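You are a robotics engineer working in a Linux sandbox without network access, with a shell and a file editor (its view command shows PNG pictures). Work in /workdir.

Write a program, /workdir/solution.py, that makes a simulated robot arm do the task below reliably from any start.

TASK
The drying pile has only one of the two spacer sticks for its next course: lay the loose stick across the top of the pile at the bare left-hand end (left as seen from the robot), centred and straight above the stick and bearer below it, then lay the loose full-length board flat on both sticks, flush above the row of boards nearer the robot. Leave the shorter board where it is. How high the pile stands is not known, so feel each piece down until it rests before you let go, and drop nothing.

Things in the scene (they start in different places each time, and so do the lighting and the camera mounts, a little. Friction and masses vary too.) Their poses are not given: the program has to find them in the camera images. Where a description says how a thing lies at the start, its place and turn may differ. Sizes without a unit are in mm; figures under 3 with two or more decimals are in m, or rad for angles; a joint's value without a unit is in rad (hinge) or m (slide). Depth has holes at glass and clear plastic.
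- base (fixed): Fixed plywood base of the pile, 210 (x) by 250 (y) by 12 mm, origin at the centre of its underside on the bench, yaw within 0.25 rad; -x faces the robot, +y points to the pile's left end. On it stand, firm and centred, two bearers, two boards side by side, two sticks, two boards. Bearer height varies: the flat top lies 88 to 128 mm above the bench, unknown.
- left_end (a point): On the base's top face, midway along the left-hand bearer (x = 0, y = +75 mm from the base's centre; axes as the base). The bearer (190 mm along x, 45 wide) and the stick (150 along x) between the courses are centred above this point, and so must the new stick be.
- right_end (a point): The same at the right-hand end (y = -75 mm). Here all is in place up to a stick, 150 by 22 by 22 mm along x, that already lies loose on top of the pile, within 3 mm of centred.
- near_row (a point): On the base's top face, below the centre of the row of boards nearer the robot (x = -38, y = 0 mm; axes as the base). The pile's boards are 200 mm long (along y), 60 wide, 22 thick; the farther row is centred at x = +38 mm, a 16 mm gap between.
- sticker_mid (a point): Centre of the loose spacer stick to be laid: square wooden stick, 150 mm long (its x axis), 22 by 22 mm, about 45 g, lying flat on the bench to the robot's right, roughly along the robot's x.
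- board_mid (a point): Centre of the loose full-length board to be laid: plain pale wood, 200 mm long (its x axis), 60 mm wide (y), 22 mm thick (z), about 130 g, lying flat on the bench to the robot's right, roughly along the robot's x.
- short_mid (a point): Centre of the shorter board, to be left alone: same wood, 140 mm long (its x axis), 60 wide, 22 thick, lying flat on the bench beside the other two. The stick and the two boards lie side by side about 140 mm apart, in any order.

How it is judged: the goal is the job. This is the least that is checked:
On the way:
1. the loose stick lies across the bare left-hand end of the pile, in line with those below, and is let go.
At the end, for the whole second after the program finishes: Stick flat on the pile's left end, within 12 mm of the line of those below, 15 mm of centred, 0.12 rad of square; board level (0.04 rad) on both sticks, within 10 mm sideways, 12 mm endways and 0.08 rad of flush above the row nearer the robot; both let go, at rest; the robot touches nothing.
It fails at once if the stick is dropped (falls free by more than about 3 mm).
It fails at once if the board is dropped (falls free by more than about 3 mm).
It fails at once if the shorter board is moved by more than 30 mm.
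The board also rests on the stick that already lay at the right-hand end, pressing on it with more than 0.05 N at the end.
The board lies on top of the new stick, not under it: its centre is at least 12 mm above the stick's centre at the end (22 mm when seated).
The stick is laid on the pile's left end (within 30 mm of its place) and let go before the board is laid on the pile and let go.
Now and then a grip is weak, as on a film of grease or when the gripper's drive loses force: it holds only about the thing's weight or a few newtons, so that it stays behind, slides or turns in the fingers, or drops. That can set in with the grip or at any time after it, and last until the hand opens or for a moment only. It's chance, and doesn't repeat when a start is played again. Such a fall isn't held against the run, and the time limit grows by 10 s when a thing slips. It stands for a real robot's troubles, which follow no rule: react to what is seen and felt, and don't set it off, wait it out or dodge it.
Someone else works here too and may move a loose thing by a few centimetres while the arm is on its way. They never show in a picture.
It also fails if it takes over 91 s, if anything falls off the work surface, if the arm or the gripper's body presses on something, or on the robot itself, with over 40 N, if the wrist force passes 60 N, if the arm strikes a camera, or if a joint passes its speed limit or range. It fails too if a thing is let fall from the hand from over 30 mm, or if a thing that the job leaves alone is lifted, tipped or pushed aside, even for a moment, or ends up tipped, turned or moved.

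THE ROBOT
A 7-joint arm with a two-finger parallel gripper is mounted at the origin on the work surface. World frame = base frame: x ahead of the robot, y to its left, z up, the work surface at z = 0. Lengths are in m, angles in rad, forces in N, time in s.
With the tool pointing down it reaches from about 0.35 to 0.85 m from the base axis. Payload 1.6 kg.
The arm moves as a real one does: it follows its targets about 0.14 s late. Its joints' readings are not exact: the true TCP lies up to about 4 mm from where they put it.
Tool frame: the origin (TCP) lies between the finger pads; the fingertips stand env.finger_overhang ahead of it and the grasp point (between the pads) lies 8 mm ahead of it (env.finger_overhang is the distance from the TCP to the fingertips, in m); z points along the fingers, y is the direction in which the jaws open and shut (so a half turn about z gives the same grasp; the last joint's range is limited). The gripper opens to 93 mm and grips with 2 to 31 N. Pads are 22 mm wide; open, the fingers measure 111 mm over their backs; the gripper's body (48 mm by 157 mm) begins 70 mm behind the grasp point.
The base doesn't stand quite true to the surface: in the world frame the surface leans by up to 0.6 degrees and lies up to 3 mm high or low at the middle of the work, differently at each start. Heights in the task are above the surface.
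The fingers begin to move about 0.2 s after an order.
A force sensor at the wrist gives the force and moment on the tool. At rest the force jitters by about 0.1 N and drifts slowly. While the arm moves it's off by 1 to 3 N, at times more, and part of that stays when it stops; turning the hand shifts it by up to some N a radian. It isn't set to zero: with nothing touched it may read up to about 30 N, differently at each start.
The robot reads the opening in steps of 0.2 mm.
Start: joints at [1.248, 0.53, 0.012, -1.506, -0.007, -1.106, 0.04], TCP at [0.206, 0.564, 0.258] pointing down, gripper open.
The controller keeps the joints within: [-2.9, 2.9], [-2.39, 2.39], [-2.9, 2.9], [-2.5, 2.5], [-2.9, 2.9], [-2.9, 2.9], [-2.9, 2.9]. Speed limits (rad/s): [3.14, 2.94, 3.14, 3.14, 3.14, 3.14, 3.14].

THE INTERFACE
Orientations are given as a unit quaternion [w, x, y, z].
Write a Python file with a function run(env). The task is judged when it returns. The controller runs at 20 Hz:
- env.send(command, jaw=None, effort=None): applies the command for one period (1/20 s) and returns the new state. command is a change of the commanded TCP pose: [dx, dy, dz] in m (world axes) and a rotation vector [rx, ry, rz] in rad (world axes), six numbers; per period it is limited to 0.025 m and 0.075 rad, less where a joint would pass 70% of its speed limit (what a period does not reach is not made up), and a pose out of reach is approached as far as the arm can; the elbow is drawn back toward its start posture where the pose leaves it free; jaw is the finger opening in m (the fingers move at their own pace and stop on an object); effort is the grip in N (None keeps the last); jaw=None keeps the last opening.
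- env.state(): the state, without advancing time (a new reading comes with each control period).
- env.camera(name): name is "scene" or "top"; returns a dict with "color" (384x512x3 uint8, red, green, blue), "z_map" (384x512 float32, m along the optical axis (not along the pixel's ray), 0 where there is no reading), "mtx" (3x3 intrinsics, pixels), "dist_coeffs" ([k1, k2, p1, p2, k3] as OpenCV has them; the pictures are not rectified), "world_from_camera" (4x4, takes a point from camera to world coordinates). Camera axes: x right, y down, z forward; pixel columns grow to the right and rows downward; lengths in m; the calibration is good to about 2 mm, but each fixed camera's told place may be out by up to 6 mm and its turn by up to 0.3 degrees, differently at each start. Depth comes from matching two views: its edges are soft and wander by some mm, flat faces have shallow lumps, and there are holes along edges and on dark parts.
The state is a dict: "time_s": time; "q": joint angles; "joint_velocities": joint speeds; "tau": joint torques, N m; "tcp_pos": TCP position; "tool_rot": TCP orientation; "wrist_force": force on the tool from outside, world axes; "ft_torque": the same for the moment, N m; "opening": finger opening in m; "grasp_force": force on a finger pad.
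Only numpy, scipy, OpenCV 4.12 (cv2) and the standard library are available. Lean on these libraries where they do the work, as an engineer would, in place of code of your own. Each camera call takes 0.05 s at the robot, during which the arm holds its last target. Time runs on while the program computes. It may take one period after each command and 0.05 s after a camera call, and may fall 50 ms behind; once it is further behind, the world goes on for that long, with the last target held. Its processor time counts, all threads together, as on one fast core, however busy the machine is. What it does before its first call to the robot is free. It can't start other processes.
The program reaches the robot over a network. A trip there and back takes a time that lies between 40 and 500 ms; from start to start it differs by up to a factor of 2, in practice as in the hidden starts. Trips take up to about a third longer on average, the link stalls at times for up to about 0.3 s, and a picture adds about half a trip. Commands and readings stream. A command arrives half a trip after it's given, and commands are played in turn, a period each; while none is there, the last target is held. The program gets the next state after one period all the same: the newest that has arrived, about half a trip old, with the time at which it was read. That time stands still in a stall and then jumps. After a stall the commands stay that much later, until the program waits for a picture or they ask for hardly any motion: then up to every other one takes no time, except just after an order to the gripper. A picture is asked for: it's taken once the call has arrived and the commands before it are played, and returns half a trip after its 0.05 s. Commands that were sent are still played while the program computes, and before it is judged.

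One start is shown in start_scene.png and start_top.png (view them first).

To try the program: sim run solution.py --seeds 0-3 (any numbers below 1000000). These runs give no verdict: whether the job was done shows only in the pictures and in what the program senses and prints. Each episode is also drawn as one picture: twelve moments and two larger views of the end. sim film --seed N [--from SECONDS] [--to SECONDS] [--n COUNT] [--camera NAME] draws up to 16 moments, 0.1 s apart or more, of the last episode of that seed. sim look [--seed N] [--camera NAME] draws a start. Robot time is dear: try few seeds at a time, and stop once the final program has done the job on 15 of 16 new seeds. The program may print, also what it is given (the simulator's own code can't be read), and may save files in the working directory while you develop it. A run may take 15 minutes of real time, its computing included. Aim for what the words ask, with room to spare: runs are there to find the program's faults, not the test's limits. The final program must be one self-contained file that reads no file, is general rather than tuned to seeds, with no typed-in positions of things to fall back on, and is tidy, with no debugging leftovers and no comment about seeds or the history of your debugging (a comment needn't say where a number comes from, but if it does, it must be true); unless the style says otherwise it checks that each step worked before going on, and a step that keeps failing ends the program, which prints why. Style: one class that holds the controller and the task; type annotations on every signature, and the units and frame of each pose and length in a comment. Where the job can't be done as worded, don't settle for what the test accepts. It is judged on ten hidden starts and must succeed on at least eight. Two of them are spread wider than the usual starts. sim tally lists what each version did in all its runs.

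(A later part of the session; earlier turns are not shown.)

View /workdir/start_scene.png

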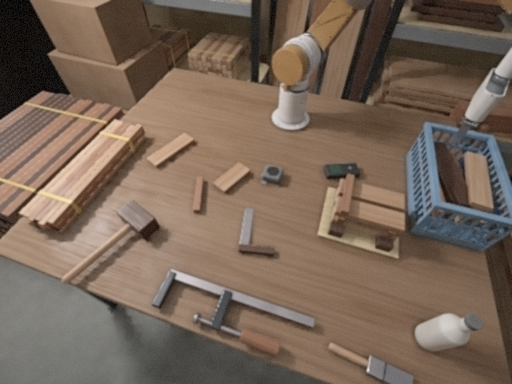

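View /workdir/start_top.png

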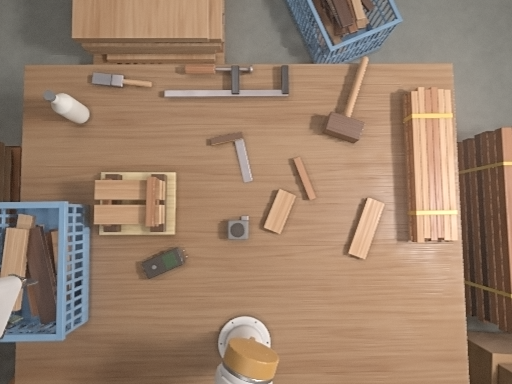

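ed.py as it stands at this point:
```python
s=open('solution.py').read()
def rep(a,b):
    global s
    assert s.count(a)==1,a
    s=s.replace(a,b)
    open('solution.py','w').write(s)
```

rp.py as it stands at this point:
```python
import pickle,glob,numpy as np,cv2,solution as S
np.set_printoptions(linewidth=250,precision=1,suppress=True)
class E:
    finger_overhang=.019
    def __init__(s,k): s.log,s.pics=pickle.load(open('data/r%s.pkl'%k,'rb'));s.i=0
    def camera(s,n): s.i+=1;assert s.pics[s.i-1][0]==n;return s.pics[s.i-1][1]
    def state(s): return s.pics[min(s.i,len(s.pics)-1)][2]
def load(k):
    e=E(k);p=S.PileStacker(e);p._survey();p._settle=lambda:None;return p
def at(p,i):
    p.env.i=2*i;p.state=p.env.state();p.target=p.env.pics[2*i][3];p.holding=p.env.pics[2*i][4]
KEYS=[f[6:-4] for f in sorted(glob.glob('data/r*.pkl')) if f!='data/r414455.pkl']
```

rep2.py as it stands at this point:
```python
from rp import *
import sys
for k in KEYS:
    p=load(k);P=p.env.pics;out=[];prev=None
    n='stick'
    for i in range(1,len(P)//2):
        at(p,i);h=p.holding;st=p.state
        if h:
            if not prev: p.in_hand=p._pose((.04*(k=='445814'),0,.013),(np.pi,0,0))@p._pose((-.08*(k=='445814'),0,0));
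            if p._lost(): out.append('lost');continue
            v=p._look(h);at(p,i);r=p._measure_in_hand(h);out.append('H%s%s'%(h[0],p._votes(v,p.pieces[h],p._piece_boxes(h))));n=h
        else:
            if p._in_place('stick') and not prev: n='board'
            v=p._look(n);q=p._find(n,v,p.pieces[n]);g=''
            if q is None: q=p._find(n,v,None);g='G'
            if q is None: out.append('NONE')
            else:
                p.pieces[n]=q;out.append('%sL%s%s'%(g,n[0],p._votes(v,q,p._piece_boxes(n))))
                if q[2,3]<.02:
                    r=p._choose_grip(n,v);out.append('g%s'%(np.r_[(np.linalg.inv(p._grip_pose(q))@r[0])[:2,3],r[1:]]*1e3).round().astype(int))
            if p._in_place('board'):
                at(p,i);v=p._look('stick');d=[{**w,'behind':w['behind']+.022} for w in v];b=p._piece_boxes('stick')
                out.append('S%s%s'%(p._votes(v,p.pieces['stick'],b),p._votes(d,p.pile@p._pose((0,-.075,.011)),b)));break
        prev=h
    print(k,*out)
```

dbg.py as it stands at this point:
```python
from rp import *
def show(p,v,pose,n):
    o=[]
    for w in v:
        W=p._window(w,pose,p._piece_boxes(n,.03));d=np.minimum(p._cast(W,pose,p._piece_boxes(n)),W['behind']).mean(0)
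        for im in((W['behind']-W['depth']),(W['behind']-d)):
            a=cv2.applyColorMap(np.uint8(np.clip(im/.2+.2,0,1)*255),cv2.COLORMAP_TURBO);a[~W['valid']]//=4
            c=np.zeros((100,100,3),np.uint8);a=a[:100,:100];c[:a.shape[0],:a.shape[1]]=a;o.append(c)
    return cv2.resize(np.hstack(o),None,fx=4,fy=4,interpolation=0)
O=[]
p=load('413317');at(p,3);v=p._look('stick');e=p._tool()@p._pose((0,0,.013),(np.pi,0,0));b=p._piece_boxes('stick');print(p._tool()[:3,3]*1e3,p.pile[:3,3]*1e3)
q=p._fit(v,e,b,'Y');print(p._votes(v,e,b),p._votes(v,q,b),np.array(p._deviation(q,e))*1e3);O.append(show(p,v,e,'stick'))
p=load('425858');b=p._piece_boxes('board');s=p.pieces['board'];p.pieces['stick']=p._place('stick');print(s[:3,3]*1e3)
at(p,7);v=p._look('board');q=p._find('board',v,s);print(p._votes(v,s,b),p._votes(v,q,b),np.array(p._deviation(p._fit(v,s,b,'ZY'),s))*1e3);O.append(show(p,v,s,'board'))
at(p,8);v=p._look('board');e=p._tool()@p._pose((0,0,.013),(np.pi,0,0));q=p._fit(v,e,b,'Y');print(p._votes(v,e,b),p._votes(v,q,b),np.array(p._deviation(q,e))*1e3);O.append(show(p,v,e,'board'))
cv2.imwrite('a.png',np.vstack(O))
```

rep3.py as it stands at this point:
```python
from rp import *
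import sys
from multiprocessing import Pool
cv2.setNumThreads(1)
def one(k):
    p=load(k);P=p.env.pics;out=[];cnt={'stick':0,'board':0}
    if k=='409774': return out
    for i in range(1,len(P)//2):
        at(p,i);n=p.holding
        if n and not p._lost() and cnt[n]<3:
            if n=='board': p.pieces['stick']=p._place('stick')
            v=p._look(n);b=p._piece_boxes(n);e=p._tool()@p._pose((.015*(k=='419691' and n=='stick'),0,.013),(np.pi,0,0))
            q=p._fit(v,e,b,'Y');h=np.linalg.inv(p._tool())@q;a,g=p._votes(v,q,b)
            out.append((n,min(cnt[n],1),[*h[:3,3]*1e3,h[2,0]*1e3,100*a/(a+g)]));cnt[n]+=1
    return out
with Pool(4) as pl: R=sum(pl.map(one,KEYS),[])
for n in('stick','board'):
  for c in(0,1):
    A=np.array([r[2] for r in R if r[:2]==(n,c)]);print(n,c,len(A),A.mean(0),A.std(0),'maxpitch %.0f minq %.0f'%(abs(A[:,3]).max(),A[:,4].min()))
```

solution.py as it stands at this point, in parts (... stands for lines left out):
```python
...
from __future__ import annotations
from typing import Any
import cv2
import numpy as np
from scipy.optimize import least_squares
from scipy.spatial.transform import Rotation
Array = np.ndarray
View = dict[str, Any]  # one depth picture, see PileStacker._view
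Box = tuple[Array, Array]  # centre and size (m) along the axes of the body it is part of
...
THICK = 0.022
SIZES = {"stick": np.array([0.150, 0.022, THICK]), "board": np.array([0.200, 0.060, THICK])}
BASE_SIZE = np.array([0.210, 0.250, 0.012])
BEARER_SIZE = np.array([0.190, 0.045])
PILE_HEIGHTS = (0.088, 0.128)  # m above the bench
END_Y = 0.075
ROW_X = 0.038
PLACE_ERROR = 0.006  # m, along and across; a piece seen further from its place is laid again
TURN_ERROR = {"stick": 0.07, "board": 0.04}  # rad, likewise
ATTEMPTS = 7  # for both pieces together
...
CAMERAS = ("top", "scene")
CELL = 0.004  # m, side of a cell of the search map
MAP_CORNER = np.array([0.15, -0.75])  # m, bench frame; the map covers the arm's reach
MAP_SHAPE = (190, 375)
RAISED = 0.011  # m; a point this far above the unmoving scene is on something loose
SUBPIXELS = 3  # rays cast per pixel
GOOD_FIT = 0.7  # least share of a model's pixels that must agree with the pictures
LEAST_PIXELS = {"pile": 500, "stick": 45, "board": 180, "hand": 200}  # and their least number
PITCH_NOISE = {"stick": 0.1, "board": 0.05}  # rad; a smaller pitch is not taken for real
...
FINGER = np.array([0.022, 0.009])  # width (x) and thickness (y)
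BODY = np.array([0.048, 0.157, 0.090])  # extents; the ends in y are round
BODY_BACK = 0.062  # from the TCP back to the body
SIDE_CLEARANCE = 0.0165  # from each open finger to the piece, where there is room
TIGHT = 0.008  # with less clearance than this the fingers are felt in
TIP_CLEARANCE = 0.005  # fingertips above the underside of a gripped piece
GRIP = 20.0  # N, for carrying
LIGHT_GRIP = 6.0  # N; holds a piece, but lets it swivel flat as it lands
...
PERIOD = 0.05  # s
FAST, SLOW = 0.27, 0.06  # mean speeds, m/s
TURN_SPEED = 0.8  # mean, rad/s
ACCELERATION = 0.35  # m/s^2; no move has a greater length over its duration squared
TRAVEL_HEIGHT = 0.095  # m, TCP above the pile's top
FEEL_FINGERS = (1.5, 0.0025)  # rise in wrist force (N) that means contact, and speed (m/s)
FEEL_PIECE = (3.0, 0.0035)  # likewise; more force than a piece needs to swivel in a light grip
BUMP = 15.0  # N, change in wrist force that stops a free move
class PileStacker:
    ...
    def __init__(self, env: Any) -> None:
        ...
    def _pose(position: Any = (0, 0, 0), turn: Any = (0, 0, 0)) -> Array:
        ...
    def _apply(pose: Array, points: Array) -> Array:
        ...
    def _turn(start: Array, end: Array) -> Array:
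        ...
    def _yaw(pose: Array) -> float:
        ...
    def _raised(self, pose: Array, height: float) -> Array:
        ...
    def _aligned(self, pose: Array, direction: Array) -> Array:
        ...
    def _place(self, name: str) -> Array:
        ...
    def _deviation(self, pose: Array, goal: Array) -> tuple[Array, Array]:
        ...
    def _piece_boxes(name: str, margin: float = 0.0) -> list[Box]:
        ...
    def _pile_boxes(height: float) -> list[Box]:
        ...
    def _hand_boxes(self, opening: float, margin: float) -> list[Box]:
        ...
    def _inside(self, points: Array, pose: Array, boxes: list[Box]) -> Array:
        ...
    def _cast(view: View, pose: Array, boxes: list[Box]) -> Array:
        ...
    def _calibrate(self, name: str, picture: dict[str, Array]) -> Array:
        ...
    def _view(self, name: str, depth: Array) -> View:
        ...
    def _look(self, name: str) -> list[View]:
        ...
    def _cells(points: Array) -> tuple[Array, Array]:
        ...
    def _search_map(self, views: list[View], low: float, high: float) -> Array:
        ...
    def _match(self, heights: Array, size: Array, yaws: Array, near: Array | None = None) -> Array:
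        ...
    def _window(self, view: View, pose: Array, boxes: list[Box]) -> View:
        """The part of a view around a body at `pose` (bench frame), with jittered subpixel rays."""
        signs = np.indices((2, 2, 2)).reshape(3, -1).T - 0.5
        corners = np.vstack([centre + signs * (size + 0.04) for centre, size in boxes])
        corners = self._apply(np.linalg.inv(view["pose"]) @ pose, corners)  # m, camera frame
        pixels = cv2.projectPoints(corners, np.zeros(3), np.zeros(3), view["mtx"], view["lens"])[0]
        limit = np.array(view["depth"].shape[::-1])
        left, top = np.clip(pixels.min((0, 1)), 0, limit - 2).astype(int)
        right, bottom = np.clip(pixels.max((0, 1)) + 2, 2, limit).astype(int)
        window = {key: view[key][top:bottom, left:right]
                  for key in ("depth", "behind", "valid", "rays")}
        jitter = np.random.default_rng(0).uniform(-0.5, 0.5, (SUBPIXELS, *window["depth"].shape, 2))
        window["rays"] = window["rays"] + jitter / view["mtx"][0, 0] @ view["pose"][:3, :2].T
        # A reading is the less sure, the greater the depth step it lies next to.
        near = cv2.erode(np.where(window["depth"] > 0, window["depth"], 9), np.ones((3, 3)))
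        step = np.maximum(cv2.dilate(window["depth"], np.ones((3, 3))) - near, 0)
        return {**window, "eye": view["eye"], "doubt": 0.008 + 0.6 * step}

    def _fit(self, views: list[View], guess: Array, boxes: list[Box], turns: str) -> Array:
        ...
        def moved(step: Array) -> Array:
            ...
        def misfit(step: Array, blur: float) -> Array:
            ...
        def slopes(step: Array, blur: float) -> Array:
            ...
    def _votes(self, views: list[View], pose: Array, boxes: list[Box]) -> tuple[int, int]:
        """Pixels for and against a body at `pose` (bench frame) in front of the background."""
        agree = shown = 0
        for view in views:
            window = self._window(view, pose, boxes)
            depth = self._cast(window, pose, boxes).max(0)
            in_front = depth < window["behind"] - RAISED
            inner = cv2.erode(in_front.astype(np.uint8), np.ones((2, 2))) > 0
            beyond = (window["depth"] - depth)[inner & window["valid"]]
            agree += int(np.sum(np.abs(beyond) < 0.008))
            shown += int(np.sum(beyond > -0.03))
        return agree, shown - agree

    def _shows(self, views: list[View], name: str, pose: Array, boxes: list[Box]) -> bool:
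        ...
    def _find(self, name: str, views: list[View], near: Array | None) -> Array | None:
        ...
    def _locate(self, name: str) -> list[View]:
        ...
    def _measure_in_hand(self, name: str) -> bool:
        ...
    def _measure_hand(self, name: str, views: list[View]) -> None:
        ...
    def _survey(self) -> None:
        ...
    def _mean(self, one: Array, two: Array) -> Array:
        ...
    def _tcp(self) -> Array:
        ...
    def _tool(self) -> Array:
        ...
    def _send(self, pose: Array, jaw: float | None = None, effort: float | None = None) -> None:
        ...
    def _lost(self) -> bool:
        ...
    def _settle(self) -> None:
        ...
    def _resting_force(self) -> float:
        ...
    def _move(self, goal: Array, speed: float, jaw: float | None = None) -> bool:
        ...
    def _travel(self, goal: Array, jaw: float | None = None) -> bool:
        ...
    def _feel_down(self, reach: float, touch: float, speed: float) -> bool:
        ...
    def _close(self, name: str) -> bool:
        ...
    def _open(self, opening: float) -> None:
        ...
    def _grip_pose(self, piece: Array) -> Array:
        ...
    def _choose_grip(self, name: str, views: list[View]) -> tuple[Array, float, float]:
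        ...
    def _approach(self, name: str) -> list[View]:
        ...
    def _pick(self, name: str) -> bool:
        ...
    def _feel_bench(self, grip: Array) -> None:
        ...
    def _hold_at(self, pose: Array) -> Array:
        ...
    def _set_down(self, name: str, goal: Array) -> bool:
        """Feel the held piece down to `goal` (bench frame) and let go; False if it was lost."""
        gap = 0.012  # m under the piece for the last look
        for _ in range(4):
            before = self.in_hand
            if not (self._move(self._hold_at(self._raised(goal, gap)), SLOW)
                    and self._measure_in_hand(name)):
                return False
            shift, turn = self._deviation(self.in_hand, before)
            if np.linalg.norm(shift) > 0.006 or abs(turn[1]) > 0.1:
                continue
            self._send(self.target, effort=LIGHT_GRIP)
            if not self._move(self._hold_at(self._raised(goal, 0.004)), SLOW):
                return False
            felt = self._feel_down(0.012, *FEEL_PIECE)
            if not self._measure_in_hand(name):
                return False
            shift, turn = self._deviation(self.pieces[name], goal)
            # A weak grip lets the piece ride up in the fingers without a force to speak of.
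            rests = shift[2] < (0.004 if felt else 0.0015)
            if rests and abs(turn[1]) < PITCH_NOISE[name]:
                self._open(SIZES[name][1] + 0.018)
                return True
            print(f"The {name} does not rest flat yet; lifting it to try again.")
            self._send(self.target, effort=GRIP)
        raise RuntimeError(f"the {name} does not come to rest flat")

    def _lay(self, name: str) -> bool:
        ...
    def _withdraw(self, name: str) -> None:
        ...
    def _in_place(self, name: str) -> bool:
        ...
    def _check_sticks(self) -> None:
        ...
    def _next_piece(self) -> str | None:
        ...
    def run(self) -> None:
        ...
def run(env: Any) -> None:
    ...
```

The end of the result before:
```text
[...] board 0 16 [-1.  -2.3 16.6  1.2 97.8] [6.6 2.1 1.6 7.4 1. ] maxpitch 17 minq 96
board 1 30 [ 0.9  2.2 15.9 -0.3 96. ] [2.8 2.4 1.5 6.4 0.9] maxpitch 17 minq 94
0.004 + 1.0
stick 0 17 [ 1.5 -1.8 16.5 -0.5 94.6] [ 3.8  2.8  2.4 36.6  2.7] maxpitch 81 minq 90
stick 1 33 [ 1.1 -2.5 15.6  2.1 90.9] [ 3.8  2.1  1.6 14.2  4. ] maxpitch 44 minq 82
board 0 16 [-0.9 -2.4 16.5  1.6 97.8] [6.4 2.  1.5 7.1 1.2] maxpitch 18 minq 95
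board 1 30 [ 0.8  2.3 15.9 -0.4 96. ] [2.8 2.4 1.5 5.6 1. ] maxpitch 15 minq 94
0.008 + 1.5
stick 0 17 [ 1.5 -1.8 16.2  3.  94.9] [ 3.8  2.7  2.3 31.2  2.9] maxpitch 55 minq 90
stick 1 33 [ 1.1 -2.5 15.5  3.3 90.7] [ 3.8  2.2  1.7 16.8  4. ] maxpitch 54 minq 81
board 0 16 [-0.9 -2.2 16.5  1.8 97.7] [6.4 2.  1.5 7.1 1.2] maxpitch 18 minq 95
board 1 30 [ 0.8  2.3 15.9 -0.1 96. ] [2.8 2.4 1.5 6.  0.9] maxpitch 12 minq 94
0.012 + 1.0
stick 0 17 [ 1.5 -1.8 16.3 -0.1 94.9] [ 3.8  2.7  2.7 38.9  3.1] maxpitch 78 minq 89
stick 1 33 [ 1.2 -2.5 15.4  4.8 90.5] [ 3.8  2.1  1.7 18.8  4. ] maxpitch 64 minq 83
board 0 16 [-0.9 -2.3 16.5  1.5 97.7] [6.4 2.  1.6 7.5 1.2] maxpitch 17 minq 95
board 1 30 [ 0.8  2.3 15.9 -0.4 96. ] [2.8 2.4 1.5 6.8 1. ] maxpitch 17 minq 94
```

```bash
cd /workdir; export OMP_NUM_THREADS=1; python3 - <<'E'
from ed import *
rep("0.008 + 0.6 * step","0.007 + 1.5 * step")
rep("(0.004 if felt","(0.005 if felt")
rep('''for the last look
        for _ in range(4):''','''for the last look
        for _ in range(6):''')
E
cat > rep4.py <<'E'
from rp import *
from multiprocessing import Pool
cv2.setNumThreads(1)
def one(k):
    p=load(k);P=p.env.pics;out=[];rng=np.random.default_rng(int(k));seen={'stick':0,'board':0}
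    if k=='409774': return out
    for i in range(1,len(P)//2):
        at(p,i);n=p.holding
        if n and not p._lost() and seen[n]<2:
            seen[n]+=1
            if n=='board': p.pieces['stick']=p._place('stick')
            e=p._pose((0,0,.013),(np.pi,0,0));p.in_hand=e
            try:
                p._measure_in_hand(n);ref=p.pieces[n];at(p,i)
                d=rng.uniform(-1,1,4)*(.02,.007,.014,.3);p.in_hand=e@p._pose(d[:3],(0,d[3],0));r=p._measure_in_hand(n)
                a,b=p._deviation(p.pieces[n],ref);out.append((k,n,seen[n],r,np.r_[a,b[1]]*1e3,d*1e3))
            except RuntimeError as x: out.append((k,n,seen[n],str(x),np.ones(4)*99,0))
    return out
with Pool(4) as pl: R=sum(pl.map(one,KEYS),[])
bad=[r for r in R if abs(r[4][:3]).max()>3 or abs(r[4][3])>40];print(len(R),len(bad))
for r in bad: print(*r)
E
python3 rep4.py; python3 rep2.py | cut -c1-260; python3 dbg.py
```

```text
65 4
412651 stick 1 True [-0.4 -0.3  2.6 47.9] [-19.8  -0.7 -13.8 101.4]
417009 stick 1 True [  0.7   0.   -3.6 -58.5] [   6.8   -4.4   -1.8 -260.8]
445814 stick 1 True [  0.2   0.2  -2.7 -53.3] [ 16.1  -1.7  -0.5 243.7]
449555 stick 1 True [ -0.3  -0.5  -3.  -55.2] [-14.8   3.1  11.8 134.7]
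395755 Ls(182, 2) g[ 0  0 55 16] Hs(149, 14) Hs(329, 30) Hs(304, 14) Hs(262, 5) Ls(444, 4) Lb(484, 0) g[ 0  0 93 16] Hb(419, 10) Hb(1648, 70) Hb(1500, 58) Hb(1435, 39) Lb(1854, 42) S(276, 1)(366, 13)
406773 Ls(212, 6) g[ 0  0 55 16] Hs(189, 15) GLs(477, 7) Ls(256, 6) Hs(206, 15) Hs(257, 50) Hs(231, 30) Hs(215, 22) Ls(362, 34) Lb(553, 1) g[ 0  0 93 16] Hb(493, 20) Hb(1324, 60) Hb(1230, 48) Hb(1154, 48) Lb(1505, 45) S(173, 5)(317, 18)
409774 Ls(210, 3) g[ 0  0 55 16] Hs(123, 4) Hs(284, 32) Hs(253, 26) Hs(225, 15) Ls(372, 21) Lb(591, 3) g[ 0  0 93 16] Hb(595, 15) Hb(1171, 117) Hb(1683, 126) Hb(1705, 91) Lb(2125, 69) Lb(2120, 73)
412651 Ls(100, 1) g[ 0  0 55 16] Hs(84, 3) Hs(270, 37) Hs(250, 18) Hs(235, 12) Ls(377, 15) Lb(448, 0) g[ 0  0 93 16] Hb(403, 10) Hb(1378, 70) Hb(1259, 42) Hb(1207, 41) Lb(1577, 44) S(172, 1)(305, 34)
413317 Ls(105, 0) g[ 0  0 55 16] Hs(69, 4) Hs(275, 61)
413818 Ls(134, 3) g[ 0  0 55 16] Ls(93, 0) g[ 0  0 55 16] Hs(69, 0) Hs(248, 38) Hs(248, 18) Hs(213, 6) Ls(354, 9) Lb(948, 8) g[ 0  0 93 16] Hb(788, 23) Hb(1339, 62) Hb(1257, 35) Hb(1207, 28) Lb(1537, 24) S(185, 3)(282, 31)
414683 Ls(90, 0) g[ 0  0 55 16] Hs(69, 2) Hs(328, 35) Hs(318, 7) Hs(251, 11) Ls(406, 16) Lb(569, 1) g[ 0  0 93 16] Hb(455, 9) Hb(1539, 64) Hb(1372, 52) Hb(1301, 62) Lb(1780, 63) S(206, 14)(327, 33)
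415883 Ls(190, 0) g[ 0  0 55 16] Ls(114, 2) g[ 0  0 55 16] Ls(99, 0) g[ 0  0 55 16] Ls(111, 0) g[ 0  0 55 16] Hs(111, 4) Hs(298, 40) Hs(289, 34) Hs(251, 14) Ls(396, 11) Lb(588, 1) g[ 0  0 93 16] Hb(508, 6) Hb(1534, 71) Hb(1406, 69) Hb(1340, 60) Lb(1783, 54) S(
416252 Ls(137, 2) g[ 0  0 55 16] Hs(118, 6) Hs(300, 32) Hs(268, 14) Hs(242, 18) Ls(452, 16) Lb(902, 2) g[ 0  0 93 16] Hb(764, 21) lost GLb(2102, 58) Lb(2105, 47) Lb(1574, 40) Hb(1548, 54) Hb(1638, 51) Hb(1480, 55) Hb(1403, 52) Lb(1783, 44) S(219, 9)(353, 30)
417009 Ls(109, 2) g[ 0  0 55 16] Ls(111, 1) g[ 0  0 55 16] Hs(82, 1) Hs(276, 45) Hs(291, 16) Hs(230, 6) Ls(367, 15) Lb(761, 4) g[ 0  0 93 16] Hb(661, 13) Hb(1352, 75) Hb(1248, 75) Hb(1199, 53) Lb(1638, 57) S(186, 5)(332, 14)
419691 Ls(149, 4) g[ 0  0 55 16] Ls(178, 5) g[ 0  0 55 16] Hs(236, 26) Hs(367, 47) Hs(336, 20) Hs(275, 14) Ls(415, 18) Lb(1110, 2) g[ 0  0 93 16] Hb(994, 35) Hb(1373, 35) Hb(1259, 31) Hb(1195, 32) Lb(1704, 39) S(264, 8)(411, 11)
422977 Ls(161, 9) g[ 0  0 55 16] Ls(99, 0) g[ 0  0 55 16] Hs(90, 3) Hs(311, 45) Hs(298, 10) Hs(255, 11) Ls(430, 2) Lb(662, 3) g[ 0  2 88 12] Hb(541, 5) Hb(1584, 62) Hb(1452, 50) Hb(1378, 43) Lb(1855, 36) S(266, 1)(335, 38)
425858 Ls(172, 4) g[ 0  2 52 13] Hs(124, 13) Hs(345, 41) Hs(313, 22) Hs(258, 16) Ls(404, 27) Lb(507, 0) g[ 0  0 93 16] Hb(313, 14)
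430137 Ls(141, 0) g[ 0  0 55 16] Hs(140, 4) Hs(297, 44) Hs(271, 26) Hs(228, 30) Ls(414, 38) Lb(490, 3) g[ 0  0 93 16] Hb(413, 5) GLb(1891, 20) g[ 0  0 93 16] Lb(1892, 14) g[ 0  0 93 16] Lb(944, 11) g[ 0  0 93 16] Hb(817, 23) Hb(1545, 81) Hb(1470, 63) Hb(1392, 
440625 Ls(109, 0) g[ 0  0 55 16] Ls(173, 2) g[ 0  0 55 16] Hs(117, 7) Hs(261, 37) Hs(250, 19) Hs(242, 5) Ls(350, 9) Lb(496, 1) g[ 0  0 93 16] Hb(423, 3) Hb(1461, 78) Hb(1344, 63) Hb(1304, 46) Lb(1641, 45) S(205, 5)(288, 36)
445814 Ls(104, 0) g[ 0 -5 45  6] Ls(98, 0) g[ 0 -5 44  6] Hs(78, 4) GLs(577, 44) Ls(408, 13) Hs(262, 25) Hs(306, 26) Hs(259, 24) Hs(235, 15) Ls(389, 37) Lb(1010, 6) g[ 0  0 93 16] Hb(902, 22) Hb(1412, 79) Hb(1309, 69) Hb(1255, 49) Lb(1669, 43) S(196, 12)(323, 
449555 Ls(127, 2) g[ 0  0 55 16] Hs(83, 6) Hs(266, 50) Hs(260, 18) Hs(242, 12) Ls(453, 9) Lb(566, 0) g[ 0  0 93 16] Hb(503, 3) Hb(1592, 69) Hb(1439, 62) Hb(1377, 34) Lb(1789, 42) S(226, 3)(348, 21)
450148 Ls(183, 3) g[ 0  0 55 16] Hs(159, 15) Hs(327, 47) Hs(300, 11) Hs(259, 12) Ls(385, 7) Lb(1078, 9) g[ 0  0 93 16] Hb(952, 28) Hb(1449, 83) Hb(1342, 44) Hb(1283, 42) Lb(1738, 37) S(216, 0)(337, 19)
[614.8 293.5 217.9] [596.7 217.  117.4]
(277, 58) (276, 61) [[ 1.  -2.   0.7]
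 [ 0.  16.6  0. ]]
[ 592.6 -297.5   10.7]
(506, 1) (507, 0) [[-0.8 -0.   0.2]
 [-0.   6.1  6. ]]
(283, 78) (313, 14) [[-25.2   1.2  -3.7]
 [ -0.   -1.8   0. ]]
```

```bash
cd /workdir; export OMP_NUM_THREADS=1; python3 - <<'E'
from ed import *
rep('''        agree = shown = 0
''','''        agree = against = 0
''')
rep('''            beyond = (window["depth"] - depth)[inner & window["valid"]]
            agree += int(np.sum(np.abs(beyond) < 0.008))
            shown += int(np.sum(beyond > -0.03))
        return agree, shown - agree
''','''            beyond = window["depth"] - depth
            shown = inner & window["valid"] & (beyond > -0.03)
            agree += int(np.sum(shown & (np.abs(beyond) < 0.008)))
            against += int(np.sum(shown & (np.abs(beyond) >= 0.008) & (window["doubt"] < 0.07)))
        return agree, against
''')
E
python3 rep3.py; python3 rep2.py | grep -E "430137|413317|NONE" | cut -c1-200; unset OMP_NUM_THREADS; sim run solution.py --seeds 209,211 | grep -v drawn; sim run solution.py --seeds 300-307 | grep -v drawn
```

```text
stick 0 17 [ 1.4 -1.8 16.2  4.  98.7] [ 3.8  2.7  2.3 28.   1.2] maxpitch 51 minq 96
stick 1 33 [ 1.1 -2.5 15.5  3.1 96.5] [ 3.8  2.2  1.7 15.9  1.9] maxpitch 54 minq 91
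board 0 16 [-0.9 -2.3 16.5  1.7 99.2] [6.5 2.  1.6 7.1 0.5] maxpitch 18 minq 98
board 1 30 [ 0.8  2.3 15.9 -0.2 98.7] [2.8 2.4 1.5 5.8 0.5] maxpitch 13 minq 97
413317 Ls(105, 0) g[ 0  0 55 16] Hs(69, 2) Hs(275, 18)
430137 Ls(141, 0) g[ 0  0 55 16] Hs(140, 1) Hs(297, 12) Hs(271, 12) Hs(228, 26) Ls(414, 27) Lb(490, 3) g[ 0  0 93 16] Hb(413, 3) GLb(1891, 20) g[ 0  0 93 16] Lb(1892, 14) g[ 0  0 93 16] Lb(944, 11) g[
seed 209: ran (56.39 s, 1.02 s of it while the program computed)
  peaks (forces smoothed over 0.04 s; joint_speed as a share of its limit): {'wrist_N': 11.51, 'joint_speed': 0.27}
  printed:
    Done: the stick and the board are in place.
seed 211: ran (48.12 s, 1.29 s of it while the program computed)
  peaks (forces smoothed over 0.04 s; joint_speed as a share of its limit): {'wrist_N': 9.58, 'joint_speed': 0.29}; upsets: ['sticker was moved 22 mm at 5.1 s']
  printed:
    Done: the stick and the board are in place.
2 run
seed 300: ran (47.79 s, 1.54 s of it while the program computed)
  peaks (forces smoothed over 0.04 s; joint_speed as a share of its limit): {'wrist_N': 7.77, 'joint_speed': 0.26}; upsets: ['sticker was moved 15 mm at 6.9 s']
  printed:
    Done: the stick and the board are in place.
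seed 301: ran (52.26 s, 1.52 s of it while the program computed)
  peaks (forces smoothed over 0.04 s; joint_speed as a share of its limit): {'wrist_N': 8.68, 'joint_speed': 0.26}; upsets: ['sticker was moved 23 mm at 5.2 s']
  printed:
    Done: the stick and the board are in place.
seed 302: ran (48.18 s, 1.67 s of it while the program computed)
  peaks (forces smoothed over 0.04 s; joint_speed as a share of its limit): {'wrist_N': 10.26, 'joint_speed': 0.32}; upsets: ['sticker was moved 35 mm at 4.9 s']
  printed:
    The stick has moved; following it.
    Done: the stick and the board are in place.
seed 303: ran (52.38 s, 1.36 s of it while the program computed)
  peaks (forces smoothed over 0.04 s; joint_speed as a share of its limit): {'wrist_N': 10.13, 'joint_speed': 0.25}
  printed:
    Done: the stick and the board are in place.
seed 304: ran (49.36 s, 1.69 s of it while the program computed)
  peaks (forces smoothed over 0.04 s; joint_speed as a share of its limit): {'wrist_N': 8.33, 'joint_speed': 0.26}
  printed:
    Done: the stick and the board are in place.
seed 305: ran (54.03 s, 1.53 s of it while the program computed)
  peaks (forces smoothed over 0.04 s; joint_speed as a share of its limit): {'wrist_N': 8.72, 'joint_speed': 0.25}; upsets: ['sticker was moved 32 mm at 4.2 s']
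  printed:
    The stick has moved; following it.
    Done: the stick and the board are in place.
seed 306: ran (52.55 s, 1.78 s of it while the program computed)
  peaks (forces smoothed over 0.04 s; joint_speed as a share of its limit): {'wrist_N': 8.92, 'joint_speed': 0.23}; upsets: ['sticker was moved 31 mm at 4.8 s']
  printed:
    The stick has moved; following it.
    Done: the stick and the board are in place.
seed 307: ran (45.37 s, 1.57 s of it while the program computed)
  peaks (forces smoothed over 0.04 s; joint_speed as a share of its limit): {'wrist_N': 10.26, 'joint_speed': 0.39}
  printed:
    Done: the stick and the board are in place.
8 run
```

```bash
cd /workdir; sim run solution.py --seeds 308-315 | grep -v drawn; python3 - <<'E'
import cv2,glob,numpy as np
T=[]
for s in range(300,316):
    im=cv2.imread(sorted(glob.glob('pics/film_*_%d.png'%s))[-1])
    a=cv2.resize(im[810:1070,780:1140],None,fx=1.4,fy=1.4,interpolation=cv2.INTER_CUBIC);cv2.putText(a,str(s),(5,25),0,.8,(255,255,255),2);T.append(a)
cv2.imwrite('a.png',np.vstack([np.hstack(T[i:i+4]) for i in range(0,16,4)]))
E
sim tally | tail -2; awk 'length>100' solution.py; grep -n "print(" solution.py
```

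View /workdir/a.png

```text
seed 308: ran (47.59 s, 1.53 s of it while the program computed)
  peaks (forces smoothed over 0.04 s; joint_speed as a share of its limit): {'wrist_N': 8.9, 'joint_speed': 0.26}; upsets: ['sticker was moved 21 mm at 4.3 s']
  printed:
    The stick has moved; following it.
    Done: the stick and the board are in place.
seed 309: ran (48.14 s, 1.55 s of it while the program computed)
  peaks (forces smoothed over 0.04 s; joint_speed as a share of its limit): {'wrist_N': 9.15, 'joint_speed': 0.27}
  printed:
    Done: the stick and the board are in place.
seed 310: ran (52.88 s, 1.62 s of it while the program computed)
  peaks (forces smoothed over 0.04 s; joint_speed as a share of its limit): {'wrist_N': 10.68, 'joint_speed': 0.34}
  printed:
    Done: the stick and the board are in place.
seed 311: ran (59.14 s, 2.05 s of it while the program computed)
  peaks (forces smoothed over 0.04 s; joint_speed as a share of its limit): {'wrist_N': 8.35, 'joint_speed': 0.27}
  printed:
    The board slipped out of the fingers.
    Done: the stick and the board are in place.
seed 312: ran (50.34 s, 1.72 s of it while the program computed)
  peaks (forces smoothed over 0.04 s; joint_speed as a share of its limit): {'wrist_N': 9.81, 'joint_speed': 0.33}; upsets: ['sticker was moved 31 mm at 6.0 s']
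  printed:
    Done: the stick and the board are in place.
seed 313: ran (58.18 s, 1.82 s of it while the program computed)
  peaks (forces smoothed over 0.04 s; joint_speed as a share of its limit): {'wrist_N': 12.83, 'joint_speed': 0.32}; upsets: ['sticker was moved 16 mm at 4.6 s']
  printed:
    The stick has moved; following it.
    Done: the stick and the board are in place.
seed 314: ran (50.62 s, 1.59 s of it while the program computed)
  peaks (forces smoothed over 0.04 s; joint_speed as a share of its limit): {'wrist_N': 11.59, 'joint_speed': 0.32}; upsets: ['sticker was moved 18 mm at 4.6 s']
  printed:
    The stick has moved; following it.
    Done: the stick and the board are in place.
seed 315: ran (51.52 s, 1.9 s of it while the program computed)
  peaks (forces smoothed over 0.04 s; joint_speed as a share of its limit): {'wrist_N': 11.46, 'joint_speed': 0.29}
  printed:
    Done: the stick and the board are in place.
8 run
version 17, dev.py: 2 runs, on seeds 209,211; peak wrist force 12 N, highest fall 0 mm, largest shift of a thing to be left alone 0 mm
version 18, solution.py as it stands: 18 runs, on seeds 209,211,300-315; peak wrist force 13 N, highest fall 0 mm, largest shift of a thing to be left alone 0 mm
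635:            print(f"The {name} has moved; following it.")
651:                print(f"The fingers do not get in beside the {name}.")
658:            print(f"No firm grip on the {name}.")
669:            print(f"The {name} slid in the fingers; setting it down for a new grip.")
714:            print(f"The {name} does not rest flat yet; lifting it to try again.")
728:            print(f"The {name} slipped out of the fingers.")
780:            print("Done: the stick and the board are in place.")
782:            print(f"Stopped: {error}.")
```

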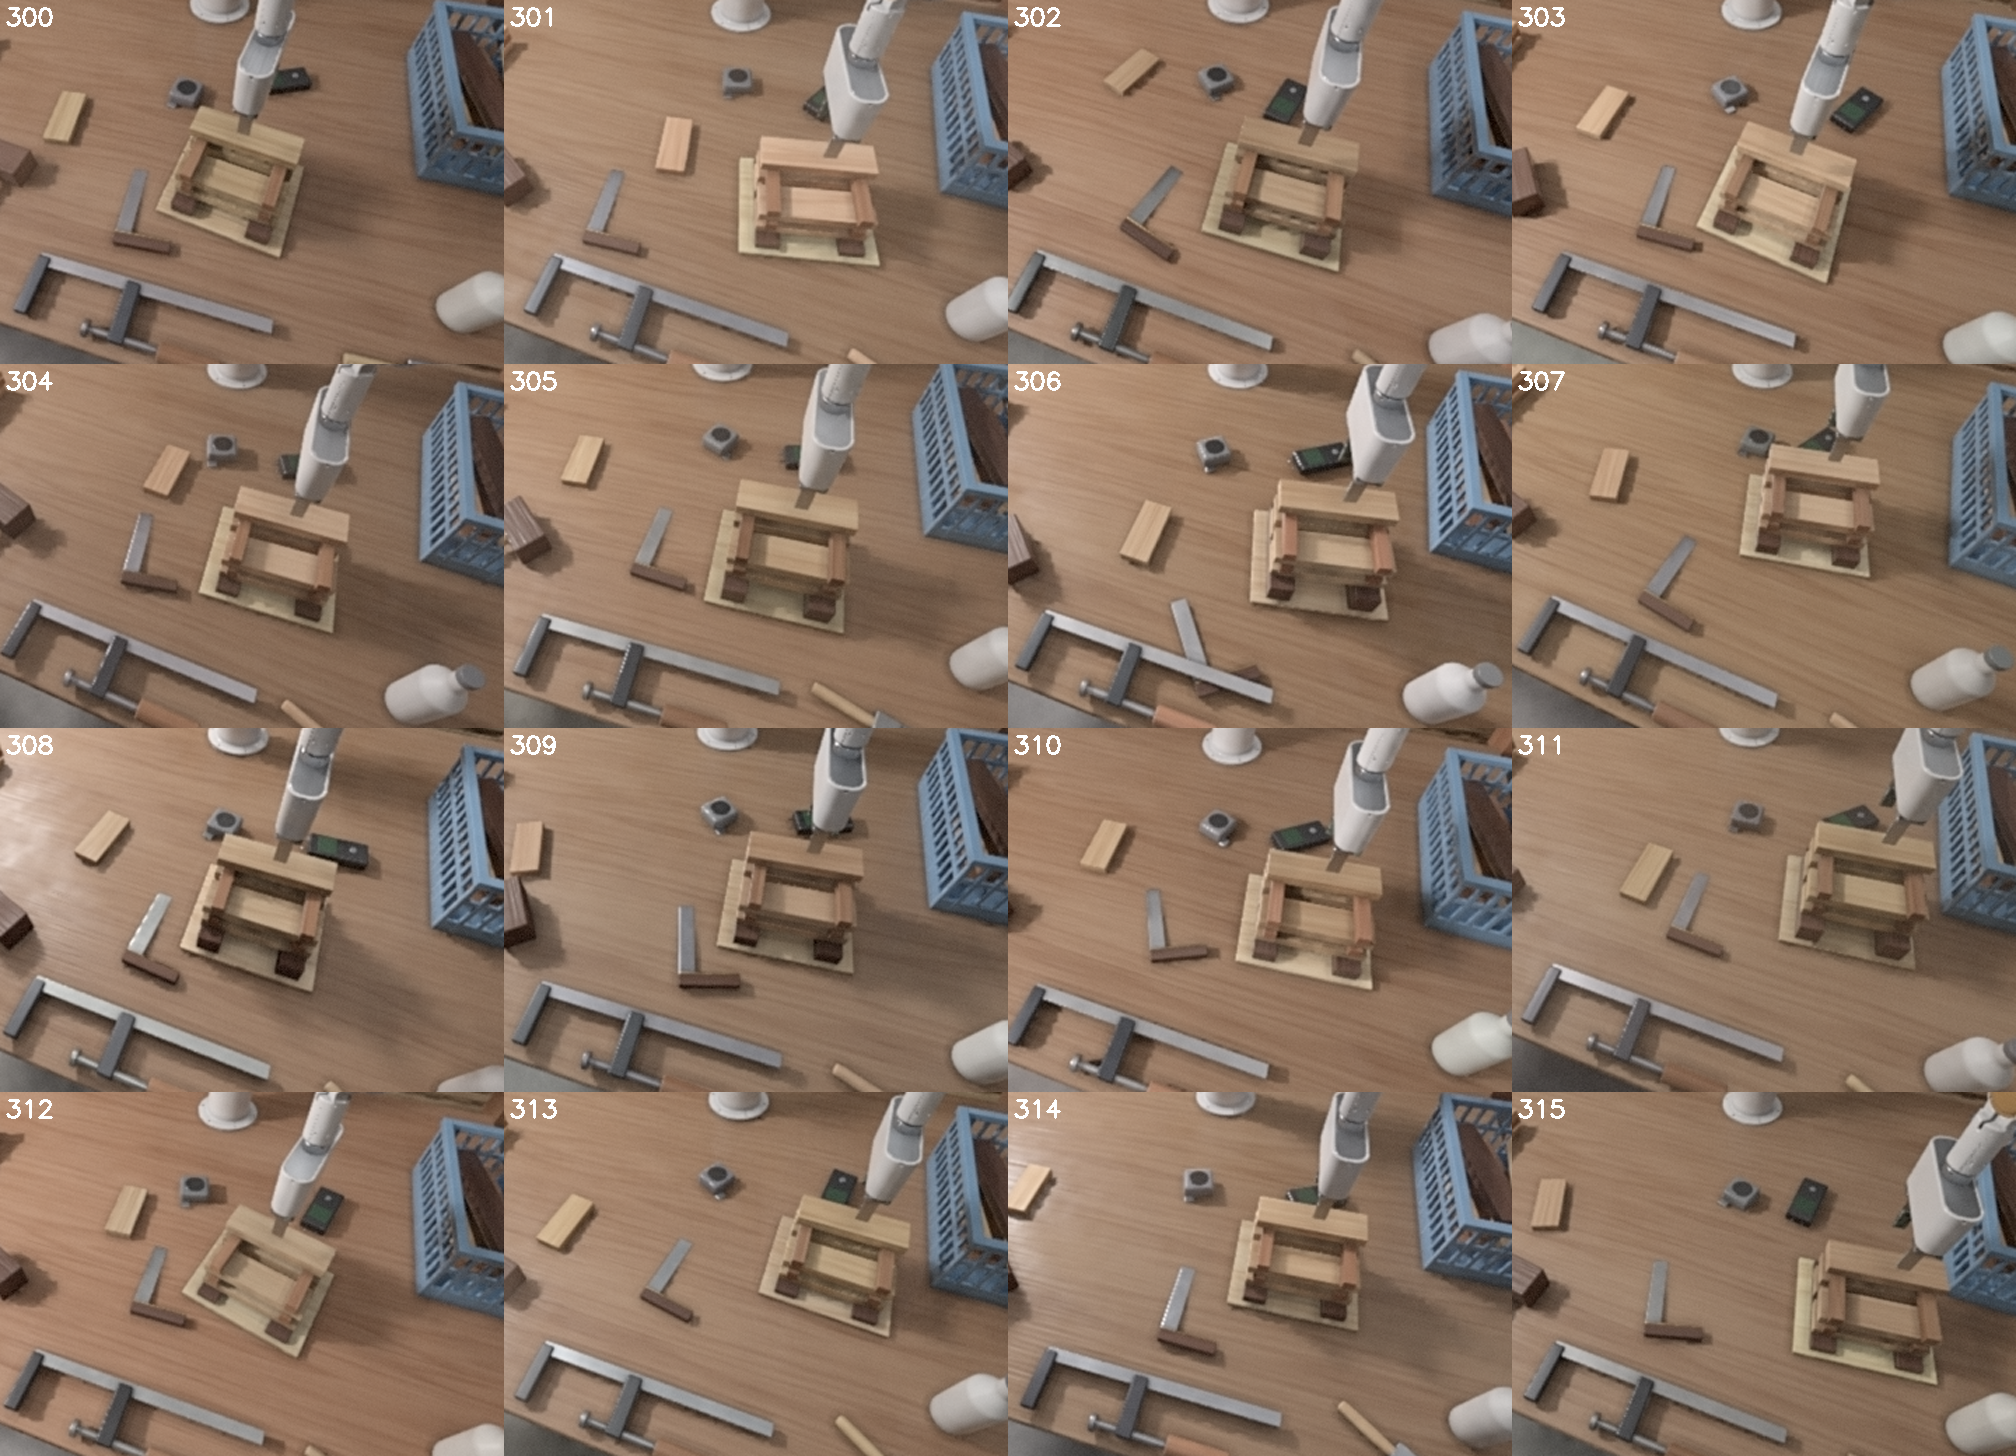

